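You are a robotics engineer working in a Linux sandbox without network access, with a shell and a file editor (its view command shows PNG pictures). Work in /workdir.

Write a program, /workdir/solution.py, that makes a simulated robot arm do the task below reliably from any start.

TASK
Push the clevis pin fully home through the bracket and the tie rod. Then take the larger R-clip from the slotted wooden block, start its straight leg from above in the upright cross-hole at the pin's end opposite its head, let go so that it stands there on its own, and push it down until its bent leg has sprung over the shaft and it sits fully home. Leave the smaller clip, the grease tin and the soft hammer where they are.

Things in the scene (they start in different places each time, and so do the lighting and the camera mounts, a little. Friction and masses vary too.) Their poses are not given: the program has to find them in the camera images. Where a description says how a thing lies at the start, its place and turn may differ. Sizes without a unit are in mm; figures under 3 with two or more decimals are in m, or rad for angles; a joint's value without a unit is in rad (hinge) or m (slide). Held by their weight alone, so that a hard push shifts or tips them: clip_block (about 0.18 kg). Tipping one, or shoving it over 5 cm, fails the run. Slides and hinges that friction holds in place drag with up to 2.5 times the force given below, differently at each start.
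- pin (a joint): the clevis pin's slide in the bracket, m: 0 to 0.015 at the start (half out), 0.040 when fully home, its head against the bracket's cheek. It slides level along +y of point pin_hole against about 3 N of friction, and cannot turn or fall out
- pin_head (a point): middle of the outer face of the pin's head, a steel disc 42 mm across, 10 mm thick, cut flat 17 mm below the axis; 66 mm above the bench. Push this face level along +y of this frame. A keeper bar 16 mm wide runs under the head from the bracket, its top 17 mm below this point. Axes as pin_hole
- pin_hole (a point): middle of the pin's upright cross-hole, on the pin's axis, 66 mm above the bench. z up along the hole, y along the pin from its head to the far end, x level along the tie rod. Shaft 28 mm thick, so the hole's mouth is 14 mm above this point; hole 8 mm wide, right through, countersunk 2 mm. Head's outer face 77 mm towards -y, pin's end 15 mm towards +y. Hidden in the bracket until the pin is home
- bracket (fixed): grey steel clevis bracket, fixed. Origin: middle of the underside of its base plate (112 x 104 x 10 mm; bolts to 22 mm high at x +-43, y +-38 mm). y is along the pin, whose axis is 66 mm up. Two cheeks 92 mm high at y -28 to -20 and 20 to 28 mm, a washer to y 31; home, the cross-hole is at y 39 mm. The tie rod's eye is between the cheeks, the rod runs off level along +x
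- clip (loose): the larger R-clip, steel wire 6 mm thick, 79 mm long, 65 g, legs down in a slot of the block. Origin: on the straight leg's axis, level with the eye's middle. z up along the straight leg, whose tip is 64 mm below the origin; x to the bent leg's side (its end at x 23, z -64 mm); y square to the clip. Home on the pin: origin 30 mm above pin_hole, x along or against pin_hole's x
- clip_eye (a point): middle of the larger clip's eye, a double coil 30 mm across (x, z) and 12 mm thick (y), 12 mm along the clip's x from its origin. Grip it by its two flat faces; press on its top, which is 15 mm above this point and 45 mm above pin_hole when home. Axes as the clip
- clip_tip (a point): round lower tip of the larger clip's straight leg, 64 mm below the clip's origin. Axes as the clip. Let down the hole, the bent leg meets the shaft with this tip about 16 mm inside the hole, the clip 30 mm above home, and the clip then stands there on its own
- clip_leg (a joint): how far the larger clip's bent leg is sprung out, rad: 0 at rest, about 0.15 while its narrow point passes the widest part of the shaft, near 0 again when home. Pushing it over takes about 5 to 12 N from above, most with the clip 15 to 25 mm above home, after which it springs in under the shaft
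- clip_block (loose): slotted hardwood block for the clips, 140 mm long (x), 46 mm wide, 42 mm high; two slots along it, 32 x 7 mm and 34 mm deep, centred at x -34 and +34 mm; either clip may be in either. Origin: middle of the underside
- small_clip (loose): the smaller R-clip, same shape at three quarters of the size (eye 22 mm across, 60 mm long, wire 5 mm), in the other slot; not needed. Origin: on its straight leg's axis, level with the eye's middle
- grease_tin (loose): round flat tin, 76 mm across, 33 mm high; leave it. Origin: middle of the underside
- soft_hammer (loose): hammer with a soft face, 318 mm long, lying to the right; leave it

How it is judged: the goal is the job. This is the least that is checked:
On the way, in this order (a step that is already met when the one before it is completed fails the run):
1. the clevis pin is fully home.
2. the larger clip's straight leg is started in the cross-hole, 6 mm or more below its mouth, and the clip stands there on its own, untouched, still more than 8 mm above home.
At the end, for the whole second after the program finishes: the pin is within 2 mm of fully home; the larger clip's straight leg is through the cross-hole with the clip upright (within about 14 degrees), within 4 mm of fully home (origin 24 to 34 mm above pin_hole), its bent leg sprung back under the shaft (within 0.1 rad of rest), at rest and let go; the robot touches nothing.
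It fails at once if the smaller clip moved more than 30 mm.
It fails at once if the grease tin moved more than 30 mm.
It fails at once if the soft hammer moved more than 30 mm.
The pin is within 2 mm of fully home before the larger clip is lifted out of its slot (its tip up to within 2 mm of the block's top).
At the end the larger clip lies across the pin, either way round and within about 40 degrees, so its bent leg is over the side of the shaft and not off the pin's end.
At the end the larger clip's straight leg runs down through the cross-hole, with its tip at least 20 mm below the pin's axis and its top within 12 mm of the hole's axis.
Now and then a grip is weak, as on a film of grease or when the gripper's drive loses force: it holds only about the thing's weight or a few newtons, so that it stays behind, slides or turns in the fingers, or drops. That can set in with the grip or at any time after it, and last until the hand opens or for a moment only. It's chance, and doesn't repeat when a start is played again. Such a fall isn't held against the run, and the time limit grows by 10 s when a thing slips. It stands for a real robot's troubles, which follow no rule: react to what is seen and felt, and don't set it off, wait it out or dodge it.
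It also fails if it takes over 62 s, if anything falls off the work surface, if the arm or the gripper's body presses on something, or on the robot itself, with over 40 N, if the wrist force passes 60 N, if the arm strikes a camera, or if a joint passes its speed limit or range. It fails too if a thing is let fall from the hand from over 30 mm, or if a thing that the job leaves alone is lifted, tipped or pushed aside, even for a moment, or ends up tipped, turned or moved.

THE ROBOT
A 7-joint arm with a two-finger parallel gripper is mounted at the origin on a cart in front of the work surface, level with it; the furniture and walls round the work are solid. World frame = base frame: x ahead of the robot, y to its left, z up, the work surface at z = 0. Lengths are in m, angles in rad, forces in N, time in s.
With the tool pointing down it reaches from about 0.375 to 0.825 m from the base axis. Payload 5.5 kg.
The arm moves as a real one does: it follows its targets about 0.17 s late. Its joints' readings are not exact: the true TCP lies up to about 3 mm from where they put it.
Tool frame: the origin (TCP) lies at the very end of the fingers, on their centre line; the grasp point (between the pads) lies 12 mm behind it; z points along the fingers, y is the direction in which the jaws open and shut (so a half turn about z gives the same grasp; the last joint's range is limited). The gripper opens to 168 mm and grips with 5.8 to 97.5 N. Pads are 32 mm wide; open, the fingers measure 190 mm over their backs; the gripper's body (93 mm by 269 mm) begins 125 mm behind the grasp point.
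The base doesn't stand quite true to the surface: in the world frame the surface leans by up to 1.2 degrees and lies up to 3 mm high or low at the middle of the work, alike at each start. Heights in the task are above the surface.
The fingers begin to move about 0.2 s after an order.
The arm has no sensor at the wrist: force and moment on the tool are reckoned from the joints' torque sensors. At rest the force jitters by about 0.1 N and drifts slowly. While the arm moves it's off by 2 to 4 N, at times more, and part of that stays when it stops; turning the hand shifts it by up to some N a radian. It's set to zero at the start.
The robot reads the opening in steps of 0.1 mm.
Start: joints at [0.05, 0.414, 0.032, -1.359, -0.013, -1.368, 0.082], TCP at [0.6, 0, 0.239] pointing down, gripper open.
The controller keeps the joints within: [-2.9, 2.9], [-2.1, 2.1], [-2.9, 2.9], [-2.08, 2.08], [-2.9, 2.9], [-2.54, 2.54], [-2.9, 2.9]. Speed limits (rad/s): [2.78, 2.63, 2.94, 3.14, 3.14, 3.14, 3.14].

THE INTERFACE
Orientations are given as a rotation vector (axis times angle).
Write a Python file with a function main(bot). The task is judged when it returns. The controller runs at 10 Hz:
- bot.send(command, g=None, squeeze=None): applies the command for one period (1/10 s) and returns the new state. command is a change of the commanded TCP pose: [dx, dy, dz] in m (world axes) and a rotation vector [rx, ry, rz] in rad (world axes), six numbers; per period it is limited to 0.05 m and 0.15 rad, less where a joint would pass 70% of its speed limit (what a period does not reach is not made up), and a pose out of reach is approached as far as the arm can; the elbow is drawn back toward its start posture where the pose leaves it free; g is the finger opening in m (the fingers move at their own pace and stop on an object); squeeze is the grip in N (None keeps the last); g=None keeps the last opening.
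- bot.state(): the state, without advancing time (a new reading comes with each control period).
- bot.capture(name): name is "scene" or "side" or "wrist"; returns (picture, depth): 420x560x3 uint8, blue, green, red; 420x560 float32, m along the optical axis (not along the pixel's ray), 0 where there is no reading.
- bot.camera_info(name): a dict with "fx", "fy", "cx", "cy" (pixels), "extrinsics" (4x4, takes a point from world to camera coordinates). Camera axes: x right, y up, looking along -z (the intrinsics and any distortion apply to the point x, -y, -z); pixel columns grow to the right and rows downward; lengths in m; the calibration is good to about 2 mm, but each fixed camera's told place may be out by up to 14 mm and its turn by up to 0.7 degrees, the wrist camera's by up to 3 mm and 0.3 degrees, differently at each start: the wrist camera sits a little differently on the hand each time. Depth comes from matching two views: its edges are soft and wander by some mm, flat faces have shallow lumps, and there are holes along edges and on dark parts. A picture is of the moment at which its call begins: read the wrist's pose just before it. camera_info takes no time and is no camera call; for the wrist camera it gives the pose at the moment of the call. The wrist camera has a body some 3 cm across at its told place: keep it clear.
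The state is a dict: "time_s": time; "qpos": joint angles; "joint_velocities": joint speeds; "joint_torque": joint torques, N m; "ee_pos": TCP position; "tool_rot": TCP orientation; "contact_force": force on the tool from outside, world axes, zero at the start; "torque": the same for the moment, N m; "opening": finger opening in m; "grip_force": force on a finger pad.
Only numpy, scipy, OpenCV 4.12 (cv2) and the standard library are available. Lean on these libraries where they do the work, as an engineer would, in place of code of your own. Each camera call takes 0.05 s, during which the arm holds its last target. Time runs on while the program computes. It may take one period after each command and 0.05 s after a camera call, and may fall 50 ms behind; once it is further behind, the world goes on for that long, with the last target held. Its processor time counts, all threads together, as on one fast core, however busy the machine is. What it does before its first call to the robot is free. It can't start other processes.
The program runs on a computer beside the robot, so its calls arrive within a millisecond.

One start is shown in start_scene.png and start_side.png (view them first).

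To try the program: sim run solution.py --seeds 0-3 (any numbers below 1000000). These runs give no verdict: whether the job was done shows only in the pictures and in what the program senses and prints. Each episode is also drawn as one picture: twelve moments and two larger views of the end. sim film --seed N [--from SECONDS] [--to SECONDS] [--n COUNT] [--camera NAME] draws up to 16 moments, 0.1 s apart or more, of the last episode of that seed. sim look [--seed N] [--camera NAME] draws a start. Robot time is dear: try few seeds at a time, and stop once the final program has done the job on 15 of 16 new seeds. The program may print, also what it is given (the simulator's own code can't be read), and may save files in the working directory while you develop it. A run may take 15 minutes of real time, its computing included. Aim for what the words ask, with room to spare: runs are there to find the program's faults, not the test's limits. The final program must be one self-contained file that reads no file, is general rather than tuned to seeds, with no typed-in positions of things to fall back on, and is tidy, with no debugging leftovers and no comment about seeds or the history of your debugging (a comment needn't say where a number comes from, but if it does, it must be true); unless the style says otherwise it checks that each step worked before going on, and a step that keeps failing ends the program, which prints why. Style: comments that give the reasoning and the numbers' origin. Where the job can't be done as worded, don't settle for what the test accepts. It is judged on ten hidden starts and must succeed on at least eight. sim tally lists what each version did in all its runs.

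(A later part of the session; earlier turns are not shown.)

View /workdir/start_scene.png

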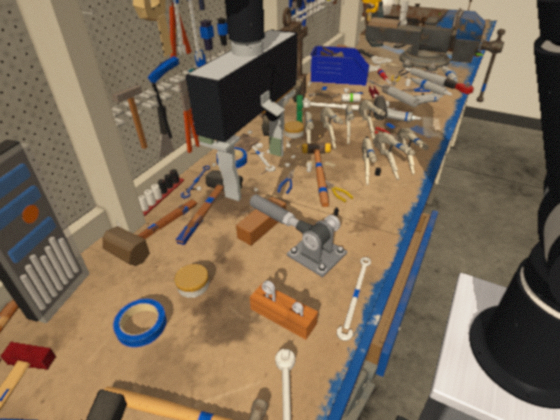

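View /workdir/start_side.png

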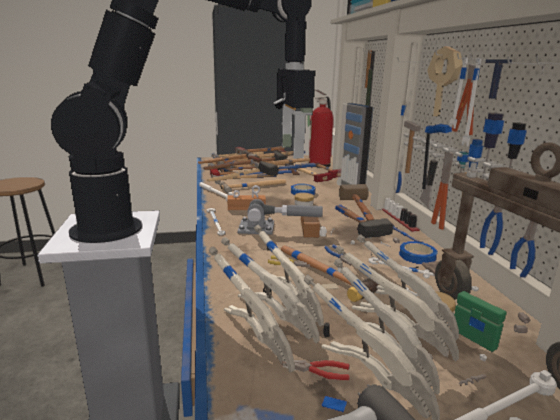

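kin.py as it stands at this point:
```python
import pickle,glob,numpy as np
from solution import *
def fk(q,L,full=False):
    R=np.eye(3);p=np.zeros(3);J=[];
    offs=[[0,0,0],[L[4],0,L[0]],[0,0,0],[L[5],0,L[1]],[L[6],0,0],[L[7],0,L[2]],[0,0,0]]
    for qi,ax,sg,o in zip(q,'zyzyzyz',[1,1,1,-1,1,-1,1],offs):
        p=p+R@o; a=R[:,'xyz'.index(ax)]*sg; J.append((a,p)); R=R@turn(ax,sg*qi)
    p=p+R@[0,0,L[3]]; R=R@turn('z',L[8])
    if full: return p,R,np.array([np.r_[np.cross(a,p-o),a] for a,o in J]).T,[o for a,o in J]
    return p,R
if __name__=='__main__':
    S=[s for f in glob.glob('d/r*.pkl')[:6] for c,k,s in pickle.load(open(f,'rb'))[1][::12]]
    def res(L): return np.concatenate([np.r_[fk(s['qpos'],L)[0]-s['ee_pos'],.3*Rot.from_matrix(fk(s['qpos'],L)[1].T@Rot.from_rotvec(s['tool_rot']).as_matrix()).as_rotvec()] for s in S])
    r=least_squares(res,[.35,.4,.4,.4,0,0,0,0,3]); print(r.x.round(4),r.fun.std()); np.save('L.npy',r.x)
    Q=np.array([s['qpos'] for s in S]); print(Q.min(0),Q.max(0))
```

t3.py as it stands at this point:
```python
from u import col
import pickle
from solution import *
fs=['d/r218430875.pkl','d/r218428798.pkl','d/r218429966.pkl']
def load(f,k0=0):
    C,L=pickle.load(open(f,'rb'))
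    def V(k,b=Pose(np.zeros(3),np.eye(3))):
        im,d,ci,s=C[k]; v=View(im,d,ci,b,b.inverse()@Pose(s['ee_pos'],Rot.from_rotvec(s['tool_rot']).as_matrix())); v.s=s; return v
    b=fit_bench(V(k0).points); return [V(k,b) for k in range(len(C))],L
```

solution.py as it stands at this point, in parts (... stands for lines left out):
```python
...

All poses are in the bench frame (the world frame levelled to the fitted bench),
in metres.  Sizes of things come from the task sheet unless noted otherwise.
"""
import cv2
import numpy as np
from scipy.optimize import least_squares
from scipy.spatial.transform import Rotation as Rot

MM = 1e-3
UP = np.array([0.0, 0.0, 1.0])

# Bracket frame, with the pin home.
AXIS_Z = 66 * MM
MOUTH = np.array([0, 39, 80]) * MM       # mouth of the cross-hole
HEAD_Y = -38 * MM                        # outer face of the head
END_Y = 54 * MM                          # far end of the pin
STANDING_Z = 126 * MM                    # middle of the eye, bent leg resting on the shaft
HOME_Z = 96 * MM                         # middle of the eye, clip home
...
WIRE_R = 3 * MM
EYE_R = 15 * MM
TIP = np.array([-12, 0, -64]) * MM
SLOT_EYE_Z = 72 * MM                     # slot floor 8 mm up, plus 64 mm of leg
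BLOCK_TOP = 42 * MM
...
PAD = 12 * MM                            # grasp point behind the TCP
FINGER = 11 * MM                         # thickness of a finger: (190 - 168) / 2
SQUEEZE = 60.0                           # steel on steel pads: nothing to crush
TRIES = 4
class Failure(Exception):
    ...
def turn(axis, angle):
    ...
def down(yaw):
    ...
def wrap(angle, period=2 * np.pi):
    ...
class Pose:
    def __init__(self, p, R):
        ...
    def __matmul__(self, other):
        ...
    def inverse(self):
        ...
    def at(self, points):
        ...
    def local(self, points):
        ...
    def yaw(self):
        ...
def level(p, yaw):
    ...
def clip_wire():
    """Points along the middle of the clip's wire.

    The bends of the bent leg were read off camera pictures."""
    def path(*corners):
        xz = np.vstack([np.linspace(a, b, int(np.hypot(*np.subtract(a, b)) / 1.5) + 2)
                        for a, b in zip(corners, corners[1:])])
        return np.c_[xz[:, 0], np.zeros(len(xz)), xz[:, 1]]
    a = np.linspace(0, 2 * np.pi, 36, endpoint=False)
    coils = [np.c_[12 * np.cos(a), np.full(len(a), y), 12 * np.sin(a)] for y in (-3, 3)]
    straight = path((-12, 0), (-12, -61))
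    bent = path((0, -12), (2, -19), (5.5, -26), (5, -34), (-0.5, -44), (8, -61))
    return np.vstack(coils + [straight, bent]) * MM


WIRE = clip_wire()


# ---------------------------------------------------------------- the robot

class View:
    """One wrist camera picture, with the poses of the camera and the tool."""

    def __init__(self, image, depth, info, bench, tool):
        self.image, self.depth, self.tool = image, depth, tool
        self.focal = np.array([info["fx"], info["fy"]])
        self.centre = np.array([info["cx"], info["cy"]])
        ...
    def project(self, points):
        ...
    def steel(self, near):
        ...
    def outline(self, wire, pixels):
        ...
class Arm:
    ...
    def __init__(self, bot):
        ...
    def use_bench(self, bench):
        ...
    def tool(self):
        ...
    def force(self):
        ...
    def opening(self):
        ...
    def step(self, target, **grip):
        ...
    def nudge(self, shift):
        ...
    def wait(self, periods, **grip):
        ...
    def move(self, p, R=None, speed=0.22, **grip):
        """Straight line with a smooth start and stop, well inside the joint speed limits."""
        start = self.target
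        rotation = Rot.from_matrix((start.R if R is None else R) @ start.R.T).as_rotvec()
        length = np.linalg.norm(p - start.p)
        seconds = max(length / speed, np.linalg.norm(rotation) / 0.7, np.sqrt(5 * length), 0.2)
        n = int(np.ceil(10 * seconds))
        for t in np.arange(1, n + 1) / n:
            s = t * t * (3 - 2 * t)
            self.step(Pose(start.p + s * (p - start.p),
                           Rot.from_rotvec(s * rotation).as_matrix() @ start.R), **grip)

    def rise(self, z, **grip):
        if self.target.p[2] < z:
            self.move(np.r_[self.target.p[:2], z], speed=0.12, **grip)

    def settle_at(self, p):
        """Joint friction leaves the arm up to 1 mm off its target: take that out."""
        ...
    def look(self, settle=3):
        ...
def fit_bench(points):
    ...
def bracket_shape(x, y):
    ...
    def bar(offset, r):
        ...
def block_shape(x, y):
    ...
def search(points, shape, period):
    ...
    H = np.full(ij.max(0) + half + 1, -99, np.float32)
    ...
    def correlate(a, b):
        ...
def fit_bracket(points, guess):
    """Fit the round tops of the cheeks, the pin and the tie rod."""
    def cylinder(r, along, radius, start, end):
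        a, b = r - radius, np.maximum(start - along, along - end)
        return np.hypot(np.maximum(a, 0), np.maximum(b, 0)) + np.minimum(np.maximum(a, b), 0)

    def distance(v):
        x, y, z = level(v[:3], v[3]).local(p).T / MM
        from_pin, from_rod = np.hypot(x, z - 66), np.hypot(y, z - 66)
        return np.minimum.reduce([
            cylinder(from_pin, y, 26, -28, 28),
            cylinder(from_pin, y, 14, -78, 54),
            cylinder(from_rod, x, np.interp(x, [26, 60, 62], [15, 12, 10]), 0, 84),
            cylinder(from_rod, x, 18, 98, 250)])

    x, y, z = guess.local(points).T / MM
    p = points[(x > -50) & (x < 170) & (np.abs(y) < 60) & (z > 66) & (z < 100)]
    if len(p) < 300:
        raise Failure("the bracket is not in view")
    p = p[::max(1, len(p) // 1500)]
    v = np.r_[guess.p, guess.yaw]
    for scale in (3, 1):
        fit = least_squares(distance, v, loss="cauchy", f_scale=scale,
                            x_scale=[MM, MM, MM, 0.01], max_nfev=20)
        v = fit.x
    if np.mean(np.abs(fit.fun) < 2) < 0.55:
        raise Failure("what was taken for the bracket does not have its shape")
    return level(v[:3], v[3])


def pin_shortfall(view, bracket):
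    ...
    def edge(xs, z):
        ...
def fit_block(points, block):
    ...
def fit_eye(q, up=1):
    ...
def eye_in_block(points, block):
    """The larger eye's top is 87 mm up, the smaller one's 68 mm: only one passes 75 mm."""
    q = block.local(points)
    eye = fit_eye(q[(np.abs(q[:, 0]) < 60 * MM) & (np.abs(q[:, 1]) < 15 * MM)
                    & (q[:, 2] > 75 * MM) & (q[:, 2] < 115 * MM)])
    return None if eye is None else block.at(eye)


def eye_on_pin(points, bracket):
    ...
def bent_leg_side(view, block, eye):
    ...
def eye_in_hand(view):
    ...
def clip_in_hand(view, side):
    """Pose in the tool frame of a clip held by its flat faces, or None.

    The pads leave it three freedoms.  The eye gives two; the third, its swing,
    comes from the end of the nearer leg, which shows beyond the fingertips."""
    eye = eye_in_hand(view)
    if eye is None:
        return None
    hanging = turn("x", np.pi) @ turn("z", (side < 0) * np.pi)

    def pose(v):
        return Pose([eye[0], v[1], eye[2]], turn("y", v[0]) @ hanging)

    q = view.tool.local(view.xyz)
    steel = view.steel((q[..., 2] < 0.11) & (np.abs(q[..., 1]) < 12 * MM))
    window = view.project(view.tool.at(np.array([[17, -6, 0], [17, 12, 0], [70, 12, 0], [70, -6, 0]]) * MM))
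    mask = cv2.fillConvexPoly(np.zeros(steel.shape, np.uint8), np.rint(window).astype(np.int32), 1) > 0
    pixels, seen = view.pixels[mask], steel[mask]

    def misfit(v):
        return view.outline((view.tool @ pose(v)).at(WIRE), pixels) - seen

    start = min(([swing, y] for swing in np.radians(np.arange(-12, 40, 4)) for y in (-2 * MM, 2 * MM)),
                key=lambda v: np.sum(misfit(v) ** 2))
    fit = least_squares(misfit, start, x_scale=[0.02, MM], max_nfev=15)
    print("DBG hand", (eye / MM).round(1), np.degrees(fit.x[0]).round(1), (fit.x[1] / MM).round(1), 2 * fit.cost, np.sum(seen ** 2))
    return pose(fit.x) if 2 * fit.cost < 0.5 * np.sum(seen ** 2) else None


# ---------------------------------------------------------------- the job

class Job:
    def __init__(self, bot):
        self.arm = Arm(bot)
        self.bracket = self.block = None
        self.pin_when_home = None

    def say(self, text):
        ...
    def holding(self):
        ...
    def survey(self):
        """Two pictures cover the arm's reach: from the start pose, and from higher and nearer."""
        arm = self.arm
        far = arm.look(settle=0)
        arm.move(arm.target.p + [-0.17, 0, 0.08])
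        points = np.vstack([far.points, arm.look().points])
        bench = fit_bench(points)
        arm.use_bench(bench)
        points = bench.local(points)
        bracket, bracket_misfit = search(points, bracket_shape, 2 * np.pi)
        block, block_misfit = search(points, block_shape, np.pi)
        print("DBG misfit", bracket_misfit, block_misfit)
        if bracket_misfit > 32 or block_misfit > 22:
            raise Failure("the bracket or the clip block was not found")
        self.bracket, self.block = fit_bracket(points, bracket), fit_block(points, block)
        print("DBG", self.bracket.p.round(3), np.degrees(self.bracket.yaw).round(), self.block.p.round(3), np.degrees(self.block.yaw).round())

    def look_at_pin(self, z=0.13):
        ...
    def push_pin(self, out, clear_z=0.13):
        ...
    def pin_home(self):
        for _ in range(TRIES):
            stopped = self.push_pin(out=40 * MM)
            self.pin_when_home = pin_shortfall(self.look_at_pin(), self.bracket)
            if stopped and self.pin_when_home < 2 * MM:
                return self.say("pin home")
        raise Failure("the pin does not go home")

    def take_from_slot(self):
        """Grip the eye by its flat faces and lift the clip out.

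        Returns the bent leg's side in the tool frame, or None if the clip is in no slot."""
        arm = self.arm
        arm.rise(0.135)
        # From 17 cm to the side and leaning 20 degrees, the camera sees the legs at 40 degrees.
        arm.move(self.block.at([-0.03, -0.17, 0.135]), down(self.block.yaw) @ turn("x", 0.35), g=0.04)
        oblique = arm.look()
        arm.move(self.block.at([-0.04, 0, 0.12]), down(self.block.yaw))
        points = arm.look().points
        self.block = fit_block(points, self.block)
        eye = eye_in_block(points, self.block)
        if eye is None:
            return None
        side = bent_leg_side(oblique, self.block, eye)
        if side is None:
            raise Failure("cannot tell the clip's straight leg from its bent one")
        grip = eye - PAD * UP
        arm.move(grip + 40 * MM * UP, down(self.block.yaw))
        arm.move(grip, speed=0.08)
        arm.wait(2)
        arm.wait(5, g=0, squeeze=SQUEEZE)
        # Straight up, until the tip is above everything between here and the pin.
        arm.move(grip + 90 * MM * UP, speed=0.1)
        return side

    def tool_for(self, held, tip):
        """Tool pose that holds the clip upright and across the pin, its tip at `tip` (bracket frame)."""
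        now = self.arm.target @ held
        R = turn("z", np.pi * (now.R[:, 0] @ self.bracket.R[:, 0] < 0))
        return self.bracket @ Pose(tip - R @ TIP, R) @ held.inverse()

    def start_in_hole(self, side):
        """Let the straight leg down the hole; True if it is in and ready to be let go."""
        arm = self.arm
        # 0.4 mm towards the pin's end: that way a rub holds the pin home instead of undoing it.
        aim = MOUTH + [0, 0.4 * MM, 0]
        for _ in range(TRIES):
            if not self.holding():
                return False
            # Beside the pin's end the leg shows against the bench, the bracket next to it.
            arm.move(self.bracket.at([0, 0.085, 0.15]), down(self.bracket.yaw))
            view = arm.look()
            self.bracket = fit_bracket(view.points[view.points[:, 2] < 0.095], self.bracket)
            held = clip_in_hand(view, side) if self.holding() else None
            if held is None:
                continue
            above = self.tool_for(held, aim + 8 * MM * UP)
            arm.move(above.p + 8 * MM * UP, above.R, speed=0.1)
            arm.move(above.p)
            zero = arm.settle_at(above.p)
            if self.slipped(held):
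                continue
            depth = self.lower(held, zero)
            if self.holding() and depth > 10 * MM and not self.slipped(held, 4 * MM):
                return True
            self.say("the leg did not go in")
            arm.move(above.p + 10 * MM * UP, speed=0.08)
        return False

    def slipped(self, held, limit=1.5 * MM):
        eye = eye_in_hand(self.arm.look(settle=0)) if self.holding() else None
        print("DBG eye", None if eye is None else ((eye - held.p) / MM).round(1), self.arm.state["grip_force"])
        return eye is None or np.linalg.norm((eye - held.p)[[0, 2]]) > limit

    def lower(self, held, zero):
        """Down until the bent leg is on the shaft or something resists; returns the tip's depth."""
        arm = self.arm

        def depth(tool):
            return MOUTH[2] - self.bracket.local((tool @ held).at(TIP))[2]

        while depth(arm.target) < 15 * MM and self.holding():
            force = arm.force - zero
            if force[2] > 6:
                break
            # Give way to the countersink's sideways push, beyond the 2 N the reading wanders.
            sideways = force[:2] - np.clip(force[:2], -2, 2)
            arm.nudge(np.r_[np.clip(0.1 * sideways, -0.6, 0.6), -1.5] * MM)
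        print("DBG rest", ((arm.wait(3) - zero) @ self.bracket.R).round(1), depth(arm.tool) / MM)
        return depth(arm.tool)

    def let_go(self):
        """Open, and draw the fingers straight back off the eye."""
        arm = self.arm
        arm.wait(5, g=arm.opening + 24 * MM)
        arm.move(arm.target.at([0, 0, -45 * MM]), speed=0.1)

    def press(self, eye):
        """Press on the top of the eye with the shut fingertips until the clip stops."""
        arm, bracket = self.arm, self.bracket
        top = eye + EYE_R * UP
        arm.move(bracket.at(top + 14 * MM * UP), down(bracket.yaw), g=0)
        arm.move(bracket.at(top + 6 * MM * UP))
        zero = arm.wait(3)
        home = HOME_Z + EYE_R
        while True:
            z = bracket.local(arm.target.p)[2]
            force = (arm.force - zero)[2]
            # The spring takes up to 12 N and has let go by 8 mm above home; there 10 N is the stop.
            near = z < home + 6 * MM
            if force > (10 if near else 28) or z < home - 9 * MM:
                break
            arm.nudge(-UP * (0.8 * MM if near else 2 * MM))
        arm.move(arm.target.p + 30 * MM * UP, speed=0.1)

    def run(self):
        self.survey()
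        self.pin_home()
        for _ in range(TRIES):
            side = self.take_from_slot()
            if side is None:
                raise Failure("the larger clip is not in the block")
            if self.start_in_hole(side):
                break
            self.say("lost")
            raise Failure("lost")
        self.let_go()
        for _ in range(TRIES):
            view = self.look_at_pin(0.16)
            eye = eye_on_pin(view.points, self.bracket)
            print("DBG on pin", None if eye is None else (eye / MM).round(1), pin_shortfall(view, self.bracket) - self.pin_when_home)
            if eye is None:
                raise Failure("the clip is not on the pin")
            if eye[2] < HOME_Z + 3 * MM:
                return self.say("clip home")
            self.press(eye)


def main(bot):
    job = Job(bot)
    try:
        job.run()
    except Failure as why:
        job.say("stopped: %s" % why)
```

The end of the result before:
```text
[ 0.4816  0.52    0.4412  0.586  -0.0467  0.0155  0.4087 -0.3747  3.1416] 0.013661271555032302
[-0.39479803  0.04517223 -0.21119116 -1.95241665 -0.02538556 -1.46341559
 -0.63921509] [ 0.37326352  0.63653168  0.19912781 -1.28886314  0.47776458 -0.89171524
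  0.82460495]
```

```bash
cd /workdir; cat > kin.py <<'E'
import pickle,glob,numpy as np
from solution import *
def fk(q,L,full=False,sg=(1,1,1,-1,1,-1,1)):
    R=np.eye(3);p=np.zeros(3);J=[];
    offs=[[0,0,0],[0,L[4],L[0]],[0,0,0],[L[5],L[9],L[1]],[L[6],0,0],[0,L[10],L[2]],[L[7],0,0]]
    for qi,ax,s,o in zip(q,'zyzyzyz',sg,offs):
        p=p+R@o; a=R[:,'xyz'.index(ax)]*s; J.append((a,p)); R=R@turn(ax,s*qi)
    p=p+R@[0,0,L[3]]; R=R@turn('z',L[8])
    if full: return p,R,np.array([np.r_[np.cross(a,p-o),a] for a,o in J]).T,[o for a,o in J]
    return p,R
if __name__=='__main__':
    S=[s for f in glob.glob('d/r*.pkl')[:6] for c,k,s in pickle.load(open(f,'rb'))[1][::20]]
    def res(L): return np.concatenate([np.r_[fk(s['qpos'],L)[0]-s['ee_pos'],.3*Rot.from_matrix(fk(s['qpos'],L)[1].T@Rot.from_rotvec(s['tool_rot']).as_matrix()).as_rotvec()] for s in S])
    r=least_squares(res,[.35,.4,.4,.4,0,0,0,0,3,0,0]); print(r.x.round(4),r.fun.std(),r.fun.reshape(-1,6).std(0)); np.save('L.npy',r.x)
E
python3 kin.py
```

```text
[ 0.335   0.472   0.4137  0.4444  0.0998  0.     -0.     -0.      3.1416
 -0.0827 -0.0598] 7.834072106926847e-11 [1.27855887e-10 3.28295904e-11 7.74888041e-11 1.14389251e-16
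 3.74290212e-17 1.63170243e-17]
```

```bash
cd /workdir; cat > dropex.py <<'E'

def _sih(self, side):
    arm=self.arm; a=arm.target.p; b=self.bracket.at([0,.085,.15]); f=[.2,.45,.7,1.][int(self.bracket.p[0]*1e4)%4]
    print('drop at',f)
    arm.move(a+(b-a)*f,down(self.bracket.yaw)); arm.wait(2); arm.wait(8,g=.03); 
    arm.move(arm.target.p+[-.05,0,.02],g=.12); arm.look(); raise Failure('x')
Job.start_in_hole=_sih
E
cat solution.py dropex.py rec.py > dev.py; sim run dev.py --seeds 13-16 | grep -e drop -e d/r -e seed
```

```text
seed 13: ran (19.07 s, 0.57 s of it while the program computed)
    drop at 0.7
    d/r219308504.pkl
seed 14: ran (17.71 s, 0.81 s of it while the program computed)
    drop at 1.0
    d/r219303798.pkl
seed 15: ran (17.22 s, 0.42 s of it while the program computed)
    drop at 1.0
    d/r219311054.pkl
seed 16: ran (18.23 s, 0.43 s of it while the program computed)
    drop at 0.2
    d/r219306744.pkl
seed 13 drawn, picture: /workdir/pics/film_19_13.png
seed 14 drawn, picture: /workdir/pics/film_19_14.png
seed 15 drawn, picture: /workdir/pics/film_19_15.png
seed 16 drawn, picture: /workdir/pics/film_19_16.png
```

```bash
cd /workdir; python3 -c "
from t3 import *
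R=[]
for f in ['219308504','219303798','219311054','219306744']:
    v=load('d/r%s.pkl'%f)[0][-1]; z=v.xyz[...,2].copy(); z[v.depth==0]=-1
    R.append(np.hstack([cv2.convertScaleAbs(v.image,alpha=1.4),col(z,-.003,.03)])[40:330])
cv2.imwrite('v.png',cv2.resize(np.vstack(R),None,fx=1.5,fy=1.5))"
```

View /workdir/v.png

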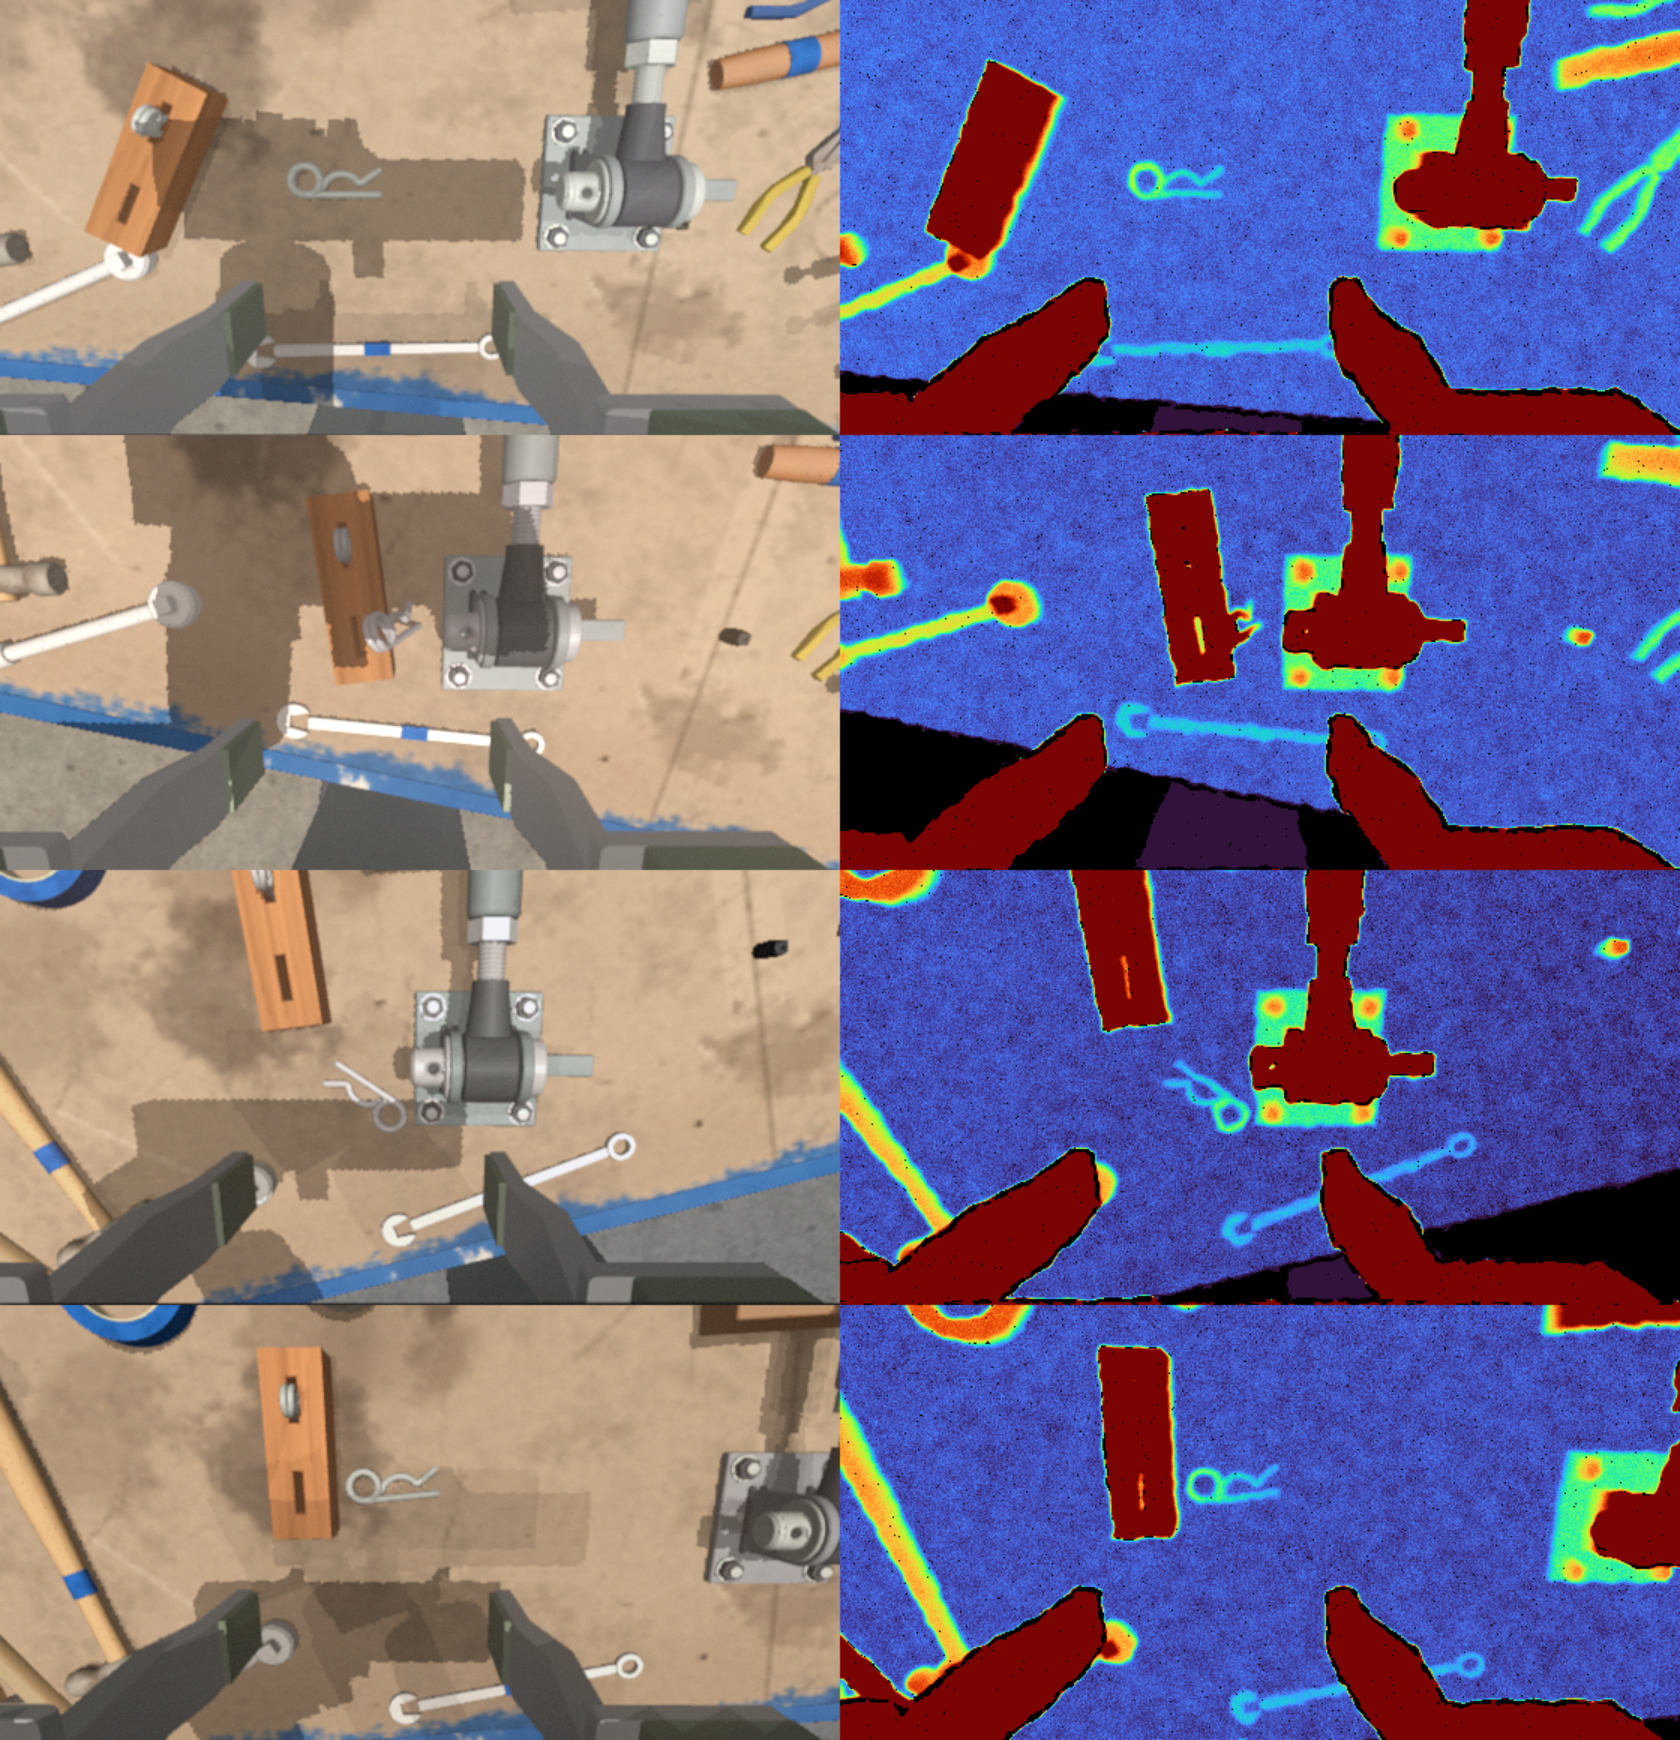

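```bash
cd /workdir; python3 - <<'E'
s=open('solution.py').read()
new='''
def lying(x, y, floor, heading, face):
    """A clip flat on the bench, legs towards `heading`, one or the other `face` up.

    The eye is 12 mm thick and the legs 6 mm, so these slope down by 3.5 degrees."""
    R = turn("z", heading) @ turn("y", np.radians(3.5) - np.pi / 2) @ turn("z", face * np.pi / 2)
    return Pose([x, y, floor + 6.7 * MM], R)


def legs_heading(clip):
    return np.arctan2(-clip.R[1, 2], -clip.R[0, 2])


def fit_lying(view, guess):
    """Refine the pose of a clip lying on the bench by its outline; None if it is not there."""
    offset = np.linalg.norm(view.xyz[..., :2] - guess.at([0, 0, -25 * MM])[:2], axis=-1)
    z = view.xyz[..., 2]
    floor = np.median(z[(offset < 70 * MM) & (np.abs(z) < 6 * MM)])
    steel = view.steel(z > floor + 2 * MM)
    hidden = cv2.dilate((z > floor + 18 * MM).astype(np.uint8) & (view.depth > 0), np.ones((7, 7), np.uint8))
    mask = np.zeros(z.shape, np.uint8)
    for uv in np.rint(view.project(guess.at(WIRE))).astype(int):
        cv2.circle(mask, tuple(uv.tolist()), 9, 1, -1)
    mask = mask > hidden
    if mask.sum() < 300:
        return None
    pixels, seen = view.pixels[mask], steel[mask]
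    face = np.sign(guess.R[2, 1]) * np.sign(lying(0, 0, 0, 0, 1).R[2, 1])

    def pose(v):
        return lying(v[0], v[1], floor, v[2], face)

    fit = least_squares(lambda v: view.outline(pose(v).at(WIRE), pixels) - seen,
                        [*guess.p[:2], legs_heading(guess)], x_scale=[MM, MM, 0.02], max_nfev=15)
    print("DBG lying", fit.x.round(4), floor, 2 * fit.cost, np.sum(seen ** 2))
    return pose(fit.x) if 2 * fit.cost < 0.4 * np.sum(seen ** 2) else None


def find_lying(view, centre):
    """Search the bench within 30 cm of `centre` for the outline of a clip lying flat."""
    cell, half, radius = 2 * MM, 36, 150
    z = view.xyz[..., 2]
    steel = (view.steel((z > 2 * MM) & (z < 16 * MM)) * (z < 18 * MM)).astype(np.float32)
    grid = np.moveaxis(np.indices((2 * radius + 1,) * 2), 0, -1).reshape(-1, 2)
    plan = np.c_[centre[:2] + (grid - radius) * cell, np.full(len(grid), 5 * MM)]
    uv = view.project(plan).reshape(2 * radius + 1, -1, 2).astype(np.float32)
    top = cv2.remap(steel, uv, None, cv2.INTER_LINEAR)
    best, guess = 0, None
    for heading in np.radians(np.arange(0, 360, 7.5)):
        for face in (1, -1):
            template = np.zeros((2 * half + 1,) * 2, np.uint8)
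            template[tuple((np.rint(lying(0, 0, 0, heading, face).at(WIRE)[:, :2] / cell).astype(int) + half).T)] = 1
            margin = cv2.dilate(template, np.ones((7, 7), np.uint8)) - cv2.dilate(template, np.ones((3, 3), np.uint8))
            # Steel on the wire and none beside it.
            kernel = (template / template.sum() - margin / margin.sum()).astype(np.float32)
            score = cv2.matchTemplate(top, kernel, cv2.TM_CCORR)
            i = np.unravel_index(score.argmax(), score.shape)
            if score[i] > best:
                x, y = centre[:2] + (np.array(i) + half - radius) * cell
                best, guess = score[i], lying(x, y, 0, heading, face)
    print("DBG found", best)
    return fit_lying(view, guess) if best > 0.5 else None


# ---------------------------------------------------------------- the job
'''
s=s.replace("\n# ---------------------------------------------------------------- the job\n",new)
open('solution.py','w').write(s)
E
cat > t6.py <<'E'
from t3 import *
import time
R=[]
for f in ['219308504','219303798','219311054','219306744']:
    V=load('d/r%s.pkl'%f)[0]; v=V[-1]; t=time.time()
    c=find_lying(v,v.tool.p); print(time.time()-t, find_lying(V[1],V[1].tool.p))
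    if c is not None:
        u,w=v.project(c.at([[0,0,-.025]]))[0].astype(int); im=cv2.resize(v.image[w-45:w+45,u-45:u+45],None,fx=7,fy=7,interpolation=cv2.INTER_CUBIC)
        for p in v.project(c.at(WIRE)): cv2.circle(im,tuple(((p-[u-45,w-45]+.5)*7).astype(int).tolist()),2,(0,0,255),-1)
        R.append(im)
cv2.imwrite('v.png',np.hstack(R))
E
python3 t6.py
```

View /workdir/v.png

```text
DBG found 0.77264833
DBG lying [ 0.4911  0.0881 -1.4784] 0.0009575491952116544 31.411487569171257 508.07147
DBG found 0.43289185
0.758453369140625 None
DBG found 0.44692543
DBG found 0.3860754
0.28588366508483887 None
DBG found 0.8262085
DBG lying [0.4381 0.1064 0.7209] -0.0003741473133484219 29.677070290711775 511.99838
DBG found 0.42952144
0.5394179821014404 None
DBG found 0.9037869
DBG lying [ 0.5402  0.1406 -1.5649] -1.4336348069632354e-05 32.70225896956806 558.77856
DBG found 0.43952855
0.4940013885498047 None
```

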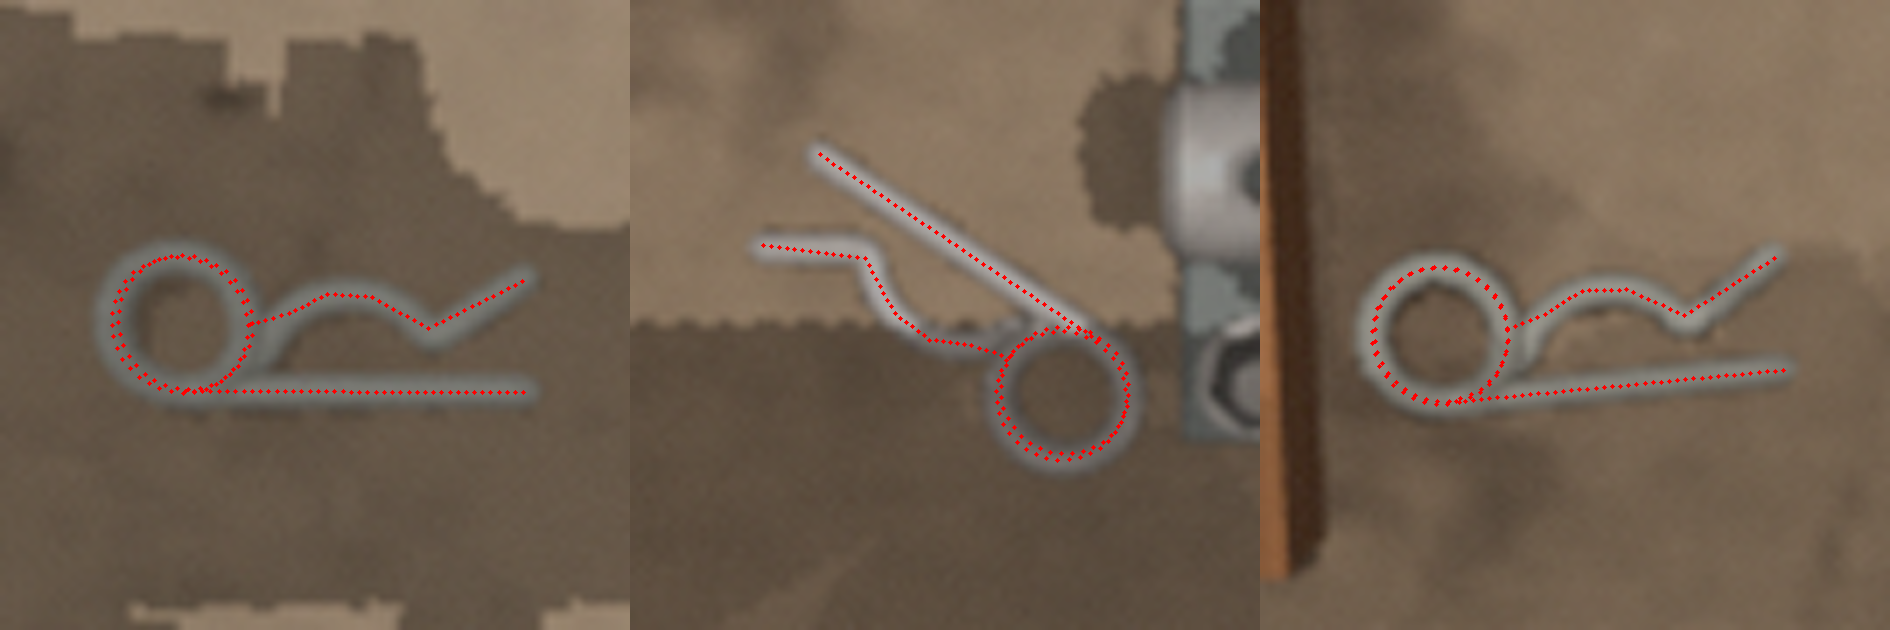

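```bash
cd /workdir; python3 - <<'E'
s=open('solution.py').read()
s=s.replace("bent = path((0, -12), (2, -19), (5.5, -26), (5, -34), (-0.5, -44), (8, -61))","bent = path((-5, -13), (1, -18), (5, -25), (5.5, -30), (4, -36), (-1.5, -45), (8, -61))")
s=s.replace("steel = view.steel((q[..., 2] < 0.11) &","steel = view.steel((q[..., 2] < eye[2] + 88 * MM) &")
s=s.replace("np.linalg.norm(rotation) / 0.7","np.linalg.norm(rotation) / 0.8")
s=s.replace('''    face = np.sign(guess.R[2, 1]) * np.sign(lying(0, 0, 0, 0, 1).R[2, 1])
''','''    face = face_up(guess)
''')
s=s.replace('''def fit_lying(''','''def face_up(clip):
    return -np.sign(clip.R[2, 1])


def fit_lying(''')
# arm helpers
s=s.replace('''    def rise(self''','''    def swing(self, goal, **grip):
        """A move with a large turn.  The last joint cannot go right round, so pass by heading 0."""
        if abs(hand_yaw(goal) - hand_yaw(self.target)) > np.radians(150):
            self.move((self.target.p + goal.p) / 2, down((hand_yaw(goal) + hand_yaw(self.target)) / 2), **grip)
        for _ in range(2):
            self.move(goal.p, goal.R, **grip)
            self.wait(4)
            error = goal.inverse() @ self.tool
            if np.linalg.norm(error.p) < 4 * MM and Rot.from_matrix(error.R).magnitude() < 0.02:
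                return
            print("DBG swing error", error.p, self.state["qpos"])
            # The controller drops what it cannot do in a period: go on from where the arm is.
            self.target = self.tool
        raise Failure("the arm cannot reach the pose it needs")

    def touch_down(self, most):
        """Creep down until something is felt, then stand just clear of it."""
        zero = self.wait(2)
        for _ in range(int(most / MM)):
            self.nudge(-MM * UP)
            if (self.force - zero)[2] > 5:
                break
        for _ in range(6):
            if (self.wait(2) - zero)[2] < 2:
                break
            self.nudge(0.8 * MM * UP)

    def rise(self''')
s=s.replace('''class View:''','''def hand_yaw(tool):
    """Heading of the camera's side of the hand, taken from the jaws' axis so that a lean does not matter."""
    return np.arctan2(tool.R[0, 1], -tool.R[1, 1])


def reachable(tool):
    """The elbow's and the last joint's limits, by link lengths fitted to the arm's own readings."""
    wrist = tool.at([0, 0, -0.444])
    return 0.46 < np.linalg.norm(wrist - 0.335 * UP) < 0.85 \\
        and abs(hand_yaw(tool) - np.arctan2(wrist[1], wrist[0])) < np.radians(155)


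class View:''')
a=s.index("    def take_from_slot"); b=s.index("def main(bot)")
s=s[:a]+'''    def take_from_slot(self):
        """Grip the eye by its flat faces and lift the clip out; None if it is in no slot."""
        arm = self.arm
        arm.rise(0.135)
        # From 17 cm to the side and leaning 20 degrees, the camera sees the legs at 40 degrees.
        arm.move(self.block.at([-0.03, -0.17, 0.135]), down(self.block.yaw) @ turn("x", 0.35), g=0.04)
        oblique = arm.look()
        arm.move(self.block.at([-0.04, 0, 0.12]), down(self.block.yaw))
        points = arm.look().points
        self.block = fit_block(points, self.block)
        eye = eye_in_block(points, self.block)
        if eye is None:
            return None
        side = bent_leg_side(oblique, self.block, eye)
        if side is None:
            raise Failure("cannot tell the clip's straight leg from its bent one")
        grip = eye - PAD * UP
        arm.move(grip + 40 * MM * UP, down(self.block.yaw))
        arm.move(grip, speed=0.08)
        arm.wait(2)
        arm.wait(5, g=0, squeeze=SQUEEZE)
        # Straight up, until the tip is above everything between here and the pin.
        arm.move(grip + 95 * MM * UP, speed=0.1)
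        return FlatGrip(self, side)

    def grip_rim(self, clip, tool):
        """Grip a lying clip across its eye; returns its pose in the tool frame, or None."""
        arm = self.arm
        arm.rise(0.15)
        over = tool.at([0, 0, -0.15])
        arm.swing(Pose(over, tool.R), g=RIM_OPENING)
        arm.move(tool.at([0, 0, -25 * MM]), speed=0.15)
        seen = fit_lying(arm.look(), clip)
        if seen is None:
            return None
        arm.move(tool.p + seen.p - clip.p + 5 * MM * UP, speed=0.06)
        arm.touch_down(11 * MM)
        arm.wait(5, g=0, squeeze=SQUEEZE)
        view = arm.look(settle=0)
        seen = fit_lying(view, seen)
        print("DBG rim", arm.opening, view.tool.p - tool.p)
        if seen is None or abs(arm.opening - 2 * EYE_R) > 3 * MM:
            arm.wait(4, g=RIM_OPENING)
            return None
        return view.tool.inverse() @ seen

    def back_off(self):
        """Out along the fingers, the way the hand came in."""
        self.arm.move(self.arm.target.at([0, 0, -0.16]), speed=0.14)

    def take_from_bench(self, clip, points):
        """Pick up a clip that lies flat, the hand leaning so that it can be tipped upright."""
        arm = self.arm
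        tool = rim_grip(clip, LEAN, 1)
        if not usable(tool, clip, points):
            # No room or no reach for that: take it any way that works and lay it in the open first.
            spot = open_spot(clip, points)
            tools = [rim_grip(clip, np.radians(lean), way) for lean in (0, 10, -10, -20, -30) for way in (1, -1)]
            tool = next((t for t in tools if usable(t, clip, points) and reachable(spot @ clip.inverse() @ t)), None)
            if tool is None:
                raise Failure("the dropped clip lies where the fingers cannot get at it")
            held = self.grip_rim(clip, tool)
            self.back_off()
            if held is None or not self.holding():
                return None
            self.say("laying the clip in the open")
            tool = spot @ held.inverse()
            arm.swing(Pose(tool.p + 0.15 * UP, tool.R))
            arm.move(tool.p + 6 * MM * UP, speed=0.14)
            arm.touch_down(12 * MM)
            arm.wait(4, g=RIM_OPENING)
            clip, tool = spot, rim_grip(spot, LEAN, 1)
            arm.move(tool.at([0, 0, -25 * MM]), tool.R)
        held = self.grip_rim(clip, tool)
        self.back_off()
        return None if held is None else RimGrip(self, held)

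    def tool_for(self, held, tip, yaw):
        """Tool pose that holds the clip upright with its tip at `tip` (bracket frame)."""
        R = turn("z", yaw)
        return self.bracket @ Pose(tip - R @ TIP, R) @ held.inverse()

    def start_in_hole(self, grip):
        """Let the straight leg down the hole; True if it is in and ready to be let go."""
        arm = self.arm
        # 0.4 mm towards the pin's end: that way a rub holds the pin home instead of undoing it.
        # After a miss, try to either side: the countersink catches the tip within about 4 mm.
        aims = [MOUTH + np.array([x, 0.4 + y, 0]) * MM for x, y in ((0, 0), (0, 0), (0, 3), (0, -3), (3, 0), (-3, 0))]
        for aim in aims:
            held = grip.measure() if self.holding() else None
            if not self.holding():
                return False
            if held is None:
                continue
            above = self.tool_for(held, aim + 8 * MM * UP, grip.yaw)
            arm.move(above.p + 10 * MM * UP, above.R, speed=0.1)
            arm.move(above.p)
            zero = arm.settle_at(above.p)
            held = grip.check(held)
            if held is not None:
                self.lower(held, zero)
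                held = grip.check(held)
            if held is not None and self.depth(arm.tool, held) > 10 * MM:
                return True
            self.say("the clip slipped or missed the hole")
            arm.move(above.p + 25 * MM * UP, speed=0.08)
        if self.holding():
            raise Failure("the straight leg does not go into the hole")
        return False

    def depth(self, tool, held):
        return MOUTH[2] - self.bracket.local((tool @ held).at(TIP))[2]

    def lower(self, held, zero):
        """Down until the bent leg is about to meet the shaft, or something resists."""
        arm = self.arm
        while self.depth(arm.target, held) < 15 * MM and self.holding():
            force = arm.force - zero
            print("DBG lower %.1f" % (self.depth(arm.tool, held) / MM), (force @ self.bracket.R).round(1))
            if force[2] > 6:
                break
            # Give way to the countersink's sideways push, beyond the 2 N the reading wanders.
            sideways = force[:2] - np.clip(force[:2], -2, 2)
            arm.nudge(np.r_[np.clip(0.1 * sideways, -0.6, 0.6), -1.5] * MM)
        print("DBG rest", ((arm.wait(3) - zero) @ self.bracket.R).round(1), self.depth(arm.tool, held) / MM)

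    def let_go(self):
        """Open, and draw the fingers straight back off the eye."""
        self.arm.wait(5, g=self.arm.opening + 24 * MM)
        self.arm.move(self.arm.target.at([0, 0, -45 * MM]), speed=0.1)

    def find_on_pin(self):
        """Look from above; returns the eye's place on the pin (or None) and the view."""
        view = self.look_at_pin(0.17)
        eye = eye_on_pin(view.points, self.bracket)
        print("DBG on pin", None if eye is None else (eye / MM).round(1))
        return eye, view

    def fetch_lost_clip(self):
        """Look over the bench from bracket to block and take the clip from wherever it is."""
        arm = self.arm
        middle = (self.bracket.p + self.block.p) / 2
        for back in (0.05, -0.03):
            arm.move(middle + [-back, 0, 0.25], down(0), g=0.16)
            view = arm.look()
            if eye_in_block(view.points, self.block) is not None:
                self.say("the clip is still in its slot")
                return self.take_from_slot()
            clip = find_lying(view, middle)
            if clip is not None:
                self.say("the clip lies on the bench")
                return self.take_from_bench(clip, np.vstack([view.points, self.surroundings]))
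        raise Failure("the clip was lost, and is neither in its slot nor flat on the bench")

    def stand_clip(self):
        """Get the clip standing in the hole on its own; returns its eye in the bracket's frame."""
        for attempt in range(TRIES):
            grip = self.fetch_lost_clip() if attempt else self.take_from_slot()
            if grip is not None and self.holding():
                if self.start_in_hole(grip):
                    self.let_go()
                # Also after a drop: over the hole it may have fallen into place.
                eye, _ = self.find_on_pin()
                if eye is not None:
                    self.say("the clip stands in the hole")
                    return eye
            self.say("the clip is not in the hand, nor on the pin")
            self.arm.rise(0.15)
        raise Failure("the clip keeps getting away")

    def press(self, eye):
        """Press on the top of the eye with the shut fingertips until the clip stops."""
        arm, bracket = self.arm, self.bracket
        top = eye + EYE_R * UP
        arm.move(bracket.at(top + 14 * MM * UP), down(bracket.yaw), g=0)
        arm.move(bracket.at(top + 6 * MM * UP))
        zero = arm.wait(3)
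        home = HOME_Z + EYE_R
        while True:
            _, y, z = bracket.local(arm.target.p)
            # The spring takes up to 12 N and has let go by 6 mm above home; there 10 N is the stop.
            near = z < home + 6 * MM
            if (arm.force - zero)[2] > (10 if near else 28) or z < home - 9 * MM:
                break
            # A clip that stood askew swings square to the pin as it goes down: go with it.
            square = np.clip(MOUTH[1] - y, -0.5 * MM, 0.5 * MM) * (z < top[2] - 4 * MM)
            arm.nudge(bracket.R @ [0, square, -0.8 * MM if near else -2 * MM])
        arm.move(arm.target.p + 30 * MM * UP, speed=0.1)

    def seat_clip(self, eye):
        for _ in range(TRIES):
            self.press(eye)
            eye, view = self.find_on_pin()
            if eye is None:
                raise Failure("the clip came off the pin")
            if eye[2] < HOME_Z + 2.5 * MM:
                self.say("clip home")
                return view
        raise Failure("the clip does not go home")

    def run(self):
        self.survey()
        self.pin_home()
        view = self.seat_clip(self.stand_clip())
        # A rub of the leg in the hole can have slid the pin back.
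        for _ in range(TRIES):
            back = pin_shortfall(view, self.bracket) - self.pin_when_home
            if back < 1 * MM:
                return self.say("done")
            self.push_pin(out=back, clear_z=0.15)
            view = self.look_at_pin(0.17)
        raise Failure("the pin does not stay home")


class FlatGrip:
    """The usual grip: the eye by its flat faces, the hand upright."""

    def __init__(self, job, side):
        self.job, self.side = job, side
        self.yaw = 0 if side > 0 else np.pi      # of the clip on the bracket

    def measure(self):
        """Beside the pin's end the leg shows against the bench, with the bracket next to it."""
        job = self.job
        job.arm.move(job.bracket.at([0, 0.085, 0.155]), down(job.bracket.yaw))
        view = job.arm.look()
        job.bracket = fit_bracket(view.points, job.bracket)
        return clip_in_hand(view, self.side)

    def check(self, held):
        """The clip's pose now, or None if it has done more than slide a little along the fingers."""
        eye = eye_in_hand(self.job.arm.look(settle=0)) if self.job.holding() else None
        print("DBG eye", None if eye is None else ((eye - held.p) / MM).round(1), self.job.arm.state["grip_force"])
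        if eye is None or abs(eye[0] - held.p[0]) > 2 * MM or abs(eye[2] - held.p[2]) > 5 * MM:
            return None
        return Pose([held.p[0], held.p[1], eye[2]], held.R)


class RimGrip:
    """The grip on a clip picked off the bench: across the eye, legs towards the camera's side.

    With the clip upright the hand lies nearly level, beyond the pin's end."""

    def __init__(self, job, held):
        self.job, self.held = job, held
        # The way round that puts the hand beyond the pin's end, turned a little if reach demands it.
        square = 0 if (held.R.T @ [0, 0, -1])[1] > 0 else np.pi
        yaws = [square + np.radians(extra) for extra in (0, -10, 10, -20, 20)]
        self.yaw = next((yaw for yaw in yaws if reachable(job.tool_for(held, MOUTH, yaw))), None)
        if self.yaw is None:
            raise Failure("the hole is out of reach with the hand level")

    def measure(self):
        job = self.job
        goal = job.tool_for(self.held, MOUTH + 35 * MM * UP, self.yaw)
        job.arm.swing(goal)
        view = job.arm.look(settle=0)
        old = job.bracket
        job.bracket = fit_bracket(view.points, job.bracket)
        print("DBG side view", (old.local(job.bracket.p) / MM).round(1), np.degrees(job.bracket.yaw - old.yaw), job.arm.state["qpos"].round(2))
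        return self.held

    def check(self, held):
        self.job.arm.look(settle=0)
        return held if self.job.holding() else None


'''+s[b:]
s=s.replace('''# ---------------------------------------------------------------- the job
''','''# ---------------------------------------------------------------- picking up a dropped clip

def rim_grip(clip, lean, way):
    """Tool pose across the eye of a lying clip, leaning away from the legs by `lean`.

    `way` is +1 for the camera on the legs' side, -1 for the other half turn."""
    heading = legs_heading(clip)
    R = down(heading + (way < 0) * np.pi) @ turn("y", way * lean)
    # The pads' lower corner stands on the bench.  The more they lean, the nearer
    # the eye must be to that corner, or their edge would pass above it.
    legs = turn("z", heading)[:, 0]
    ahead = np.interp(lean, [-LEAN, 0, LEAN], [-8 * MM, 0, 8 * MM])
    return Pose(np.r_[clip.p[:2], clip.p[2] - 6 * MM + 15 * MM * abs(np.sin(lean))] + ahead * legs, R)


def usable(tool, clip, points):
    """Whether the open hand can come in along its fingers to this pose and touch nothing."""
    q = clip.local(points)
    own = (np.abs(q[:, 0]) < 19 * MM) & (q[:, 2] > -68 * MM) & (q[:, 2] < 19 * MM) & (points[:, 2] < 15 * MM)
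    x, y, z = np.abs(tool.local(points[~own & (points[:, 2] > 6 * MM)])).T
    # Sizes of fingers and body, plus 3 mm; the fingers thicken from 11 to 19 mm, 45 to 75 mm up.
    fingers = (x < 18 * MM) & (y < RIM_OPENING / 2 + np.interp(z, [0.045, 0.075], [14 * MM, 22 * MM]))
    body = (z > 0.1) & (x < np.where(z > 0.13, 50 * MM, 25 * MM)) & (y < 0.138)
    return np.sum(fingers | body) < 8 and reachable(tool) and reachable(Pose(tool.at([0, 0, -0.16]), tool.R))


def open_spot(clip, points):
    """The nearest pose on bare bench from which the leaning hand can pick the clip up."""
    near = points[np.linalg.norm(points[:, :2] - clip.p[:2], axis=1) < 0.4][::2]
    bench, things = cKDTree(near[np.abs(near[:, 2]) < 4 * MM, :2]), cKDTree(near[near[:, 2] > 6 * MM, :2])
    grid = clip.p[:2] + (np.indices((21, 21)).reshape(2, -1).T - 10) * 0.025
    grid = grid[(bench.query(grid)[0] < 5 * MM) & (things.query(grid)[0] > 45 * MM)]
    for xy in sorted(grid, key=lambda xy: np.linalg.norm(xy - clip.p[:2])):
        # Legs to the robot's left: the hand then needs only tipping, no turning, to stand the clip up.
        spot = lying(*xy, 0, np.arctan2(xy[1], xy[0]) + np.pi / 2, face_up(clip))
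        if np.linalg.norm(xy) > 0.48 and things.query(spot.at(WIRE)[:, :2])[0].min() > 20 * MM \\
                and usable(rim_grip(spot, LEAN, 1), spot, near):
            return spot
    raise Failure("no bare bench to lay the dropped clip on")


# ---------------------------------------------------------------- the job
''')
s=s.replace("from scipy.spatial.transform","from scipy.spatial import cKDTree\nfrom scipy.spatial.transform")
s=s.replace("\nTRIES = 4","""RIM_OPENING = 42 * MM                    # 6 mm to spare on each side of the eye
LEAN = np.radians(20)                    # keeps the camera above the block once the clip is upright

TRIES = 4""")
s=s.replace("        points = bench.local(points)\n","        self.surroundings = points = bench.local(points)\n")
s=s.replace("self.bracket = self.block = None","self.bracket = self.block = self.surroundings = None")
s=s.replace('''    x, y, z = guess.local(points).T / MM
    p = points[(x > -50)''','''    x, y, z = guess.local(points).T / MM
    p = points[(x > -50)''')
s=s.replace('''    return None if eye is None else block.at(eye)''','''    if eye is None or abs(eye[2] - SLOT_EYE_Z) > 10 * MM or abs(abs(eye[0]) - 34 * MM) > 10 * MM:
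        return None
    return block.at(eye)''')
s=s.replace('''        arm.rise(0.15)
        over = tool.at([0, 0, -0.15])
        arm.swing(Pose(over, tool.R), g=RIM_OPENING)
        arm.move(tool.at([0, 0, -25 * MM]), speed=0.15)
''','''        if arm.target.p[2] > 0.1:
            arm.swing(Pose(tool.at([0, 0, -0.16]), tool.R), g=RIM_OPENING)
        arm.move(tool.at([0, 0, -25 * MM]), tool.R, speed=0.15)
''').replace('''            arm.move(tool.at([0, 0, -25 * MM]), tool.R)
        held''','''            self.back_off()
        held''').replace('''        if arm.target.p[2] > 0.1:
            arm.swing(''','''        arm.swing(''').replace("arm.move(tool.at([0, 0, -25 * MM]), tool.R, speed=0.15)","arm.move(tool.at([0, 0, -25 * MM]), speed=0.15)")
open('solution.py','w').write(s)
E
python3 - <<'E'
import sys; sys.path.insert(0,'/workdir')
import os; os.chdir('/workdir')
from t3 import *
import time
for face in (1,-1): print(face_up(lying(0,0,0,.3,face)), legs_heading(lying(0,0,0,.3,face)), lying(0,0,0,.3,face).at(TIP))
print(hand_yaw(Pose([0,0,0],down(2.)@turn('y',.3))), rim_grip(lying(0,0,0,0,1),LEAN,1).R[:,2],rim_grip(lying(0,0,0,0,1),LEAN,-1).R[:,2])
for f in ['219308504','219311054','219306744']:
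    V=load('d/r%s.pkl'%f)[0]; v=V[-1]
    c=find_lying(v,v.tool.p); P=np.vstack([v.points,V[0].points,V[1].points]); t=time.time()
    print(usable(rim_grip(c,LEAN,1),c,P),reachable(rim_grip(c,LEAN,1)),[(l,w) for l in (0,10,-10,-20,-30) for w in (1,-1) if usable(rim_grip(c,np.radians(l),w),c,P)],time.time()-t)
    print(open_spot(c,P).p,time.time()-t)
E
```

```text
1.0 0.30000000000000004 [0.06457374 0.00741398 0.00279289]
-1.0 0.30000000000000004 [0.05748125 0.03034205 0.00279289]
1.9999999999999998 [ 3.42020143e-01 -1.15079156e-16 -9.39692621e-01] [ 3.42020143e-01  7.31937686e-17 -9.39692621e-01]
DBG found 0.7886342
DBG lying [ 0.4911  0.0883 -1.4757] 0.0009575491952116544 16.844768240975476 508.0714
True True [(0, 1), (0, -1), (10, 1), (10, -1), (-10, 1), (-10, -1), (-20, 1), (-20, -1), (-30, 1), (-30, -1)] 1.050389289855957
[0.56614203 0.06329163 0.0067    ] 1.1487329006195068
DBG found 0.8290191
DBG lying [0.4379 0.1063 0.7231] -0.0003741473133484219 18.656559924988372 511.99838
False False [] 0.18744444847106934
[0.48786172 0.20632996 0.0067    ] 0.27478814125061035
DBG found 0.90564835
DBG lying [ 0.5402  0.1408 -1.5616] -1.4336348069632354e-05 16.95783467542634 558.77856
False True [] 0.19851899147033691
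[0.46522732 0.14081473 0.0067    ] 0.28982019424438477
```

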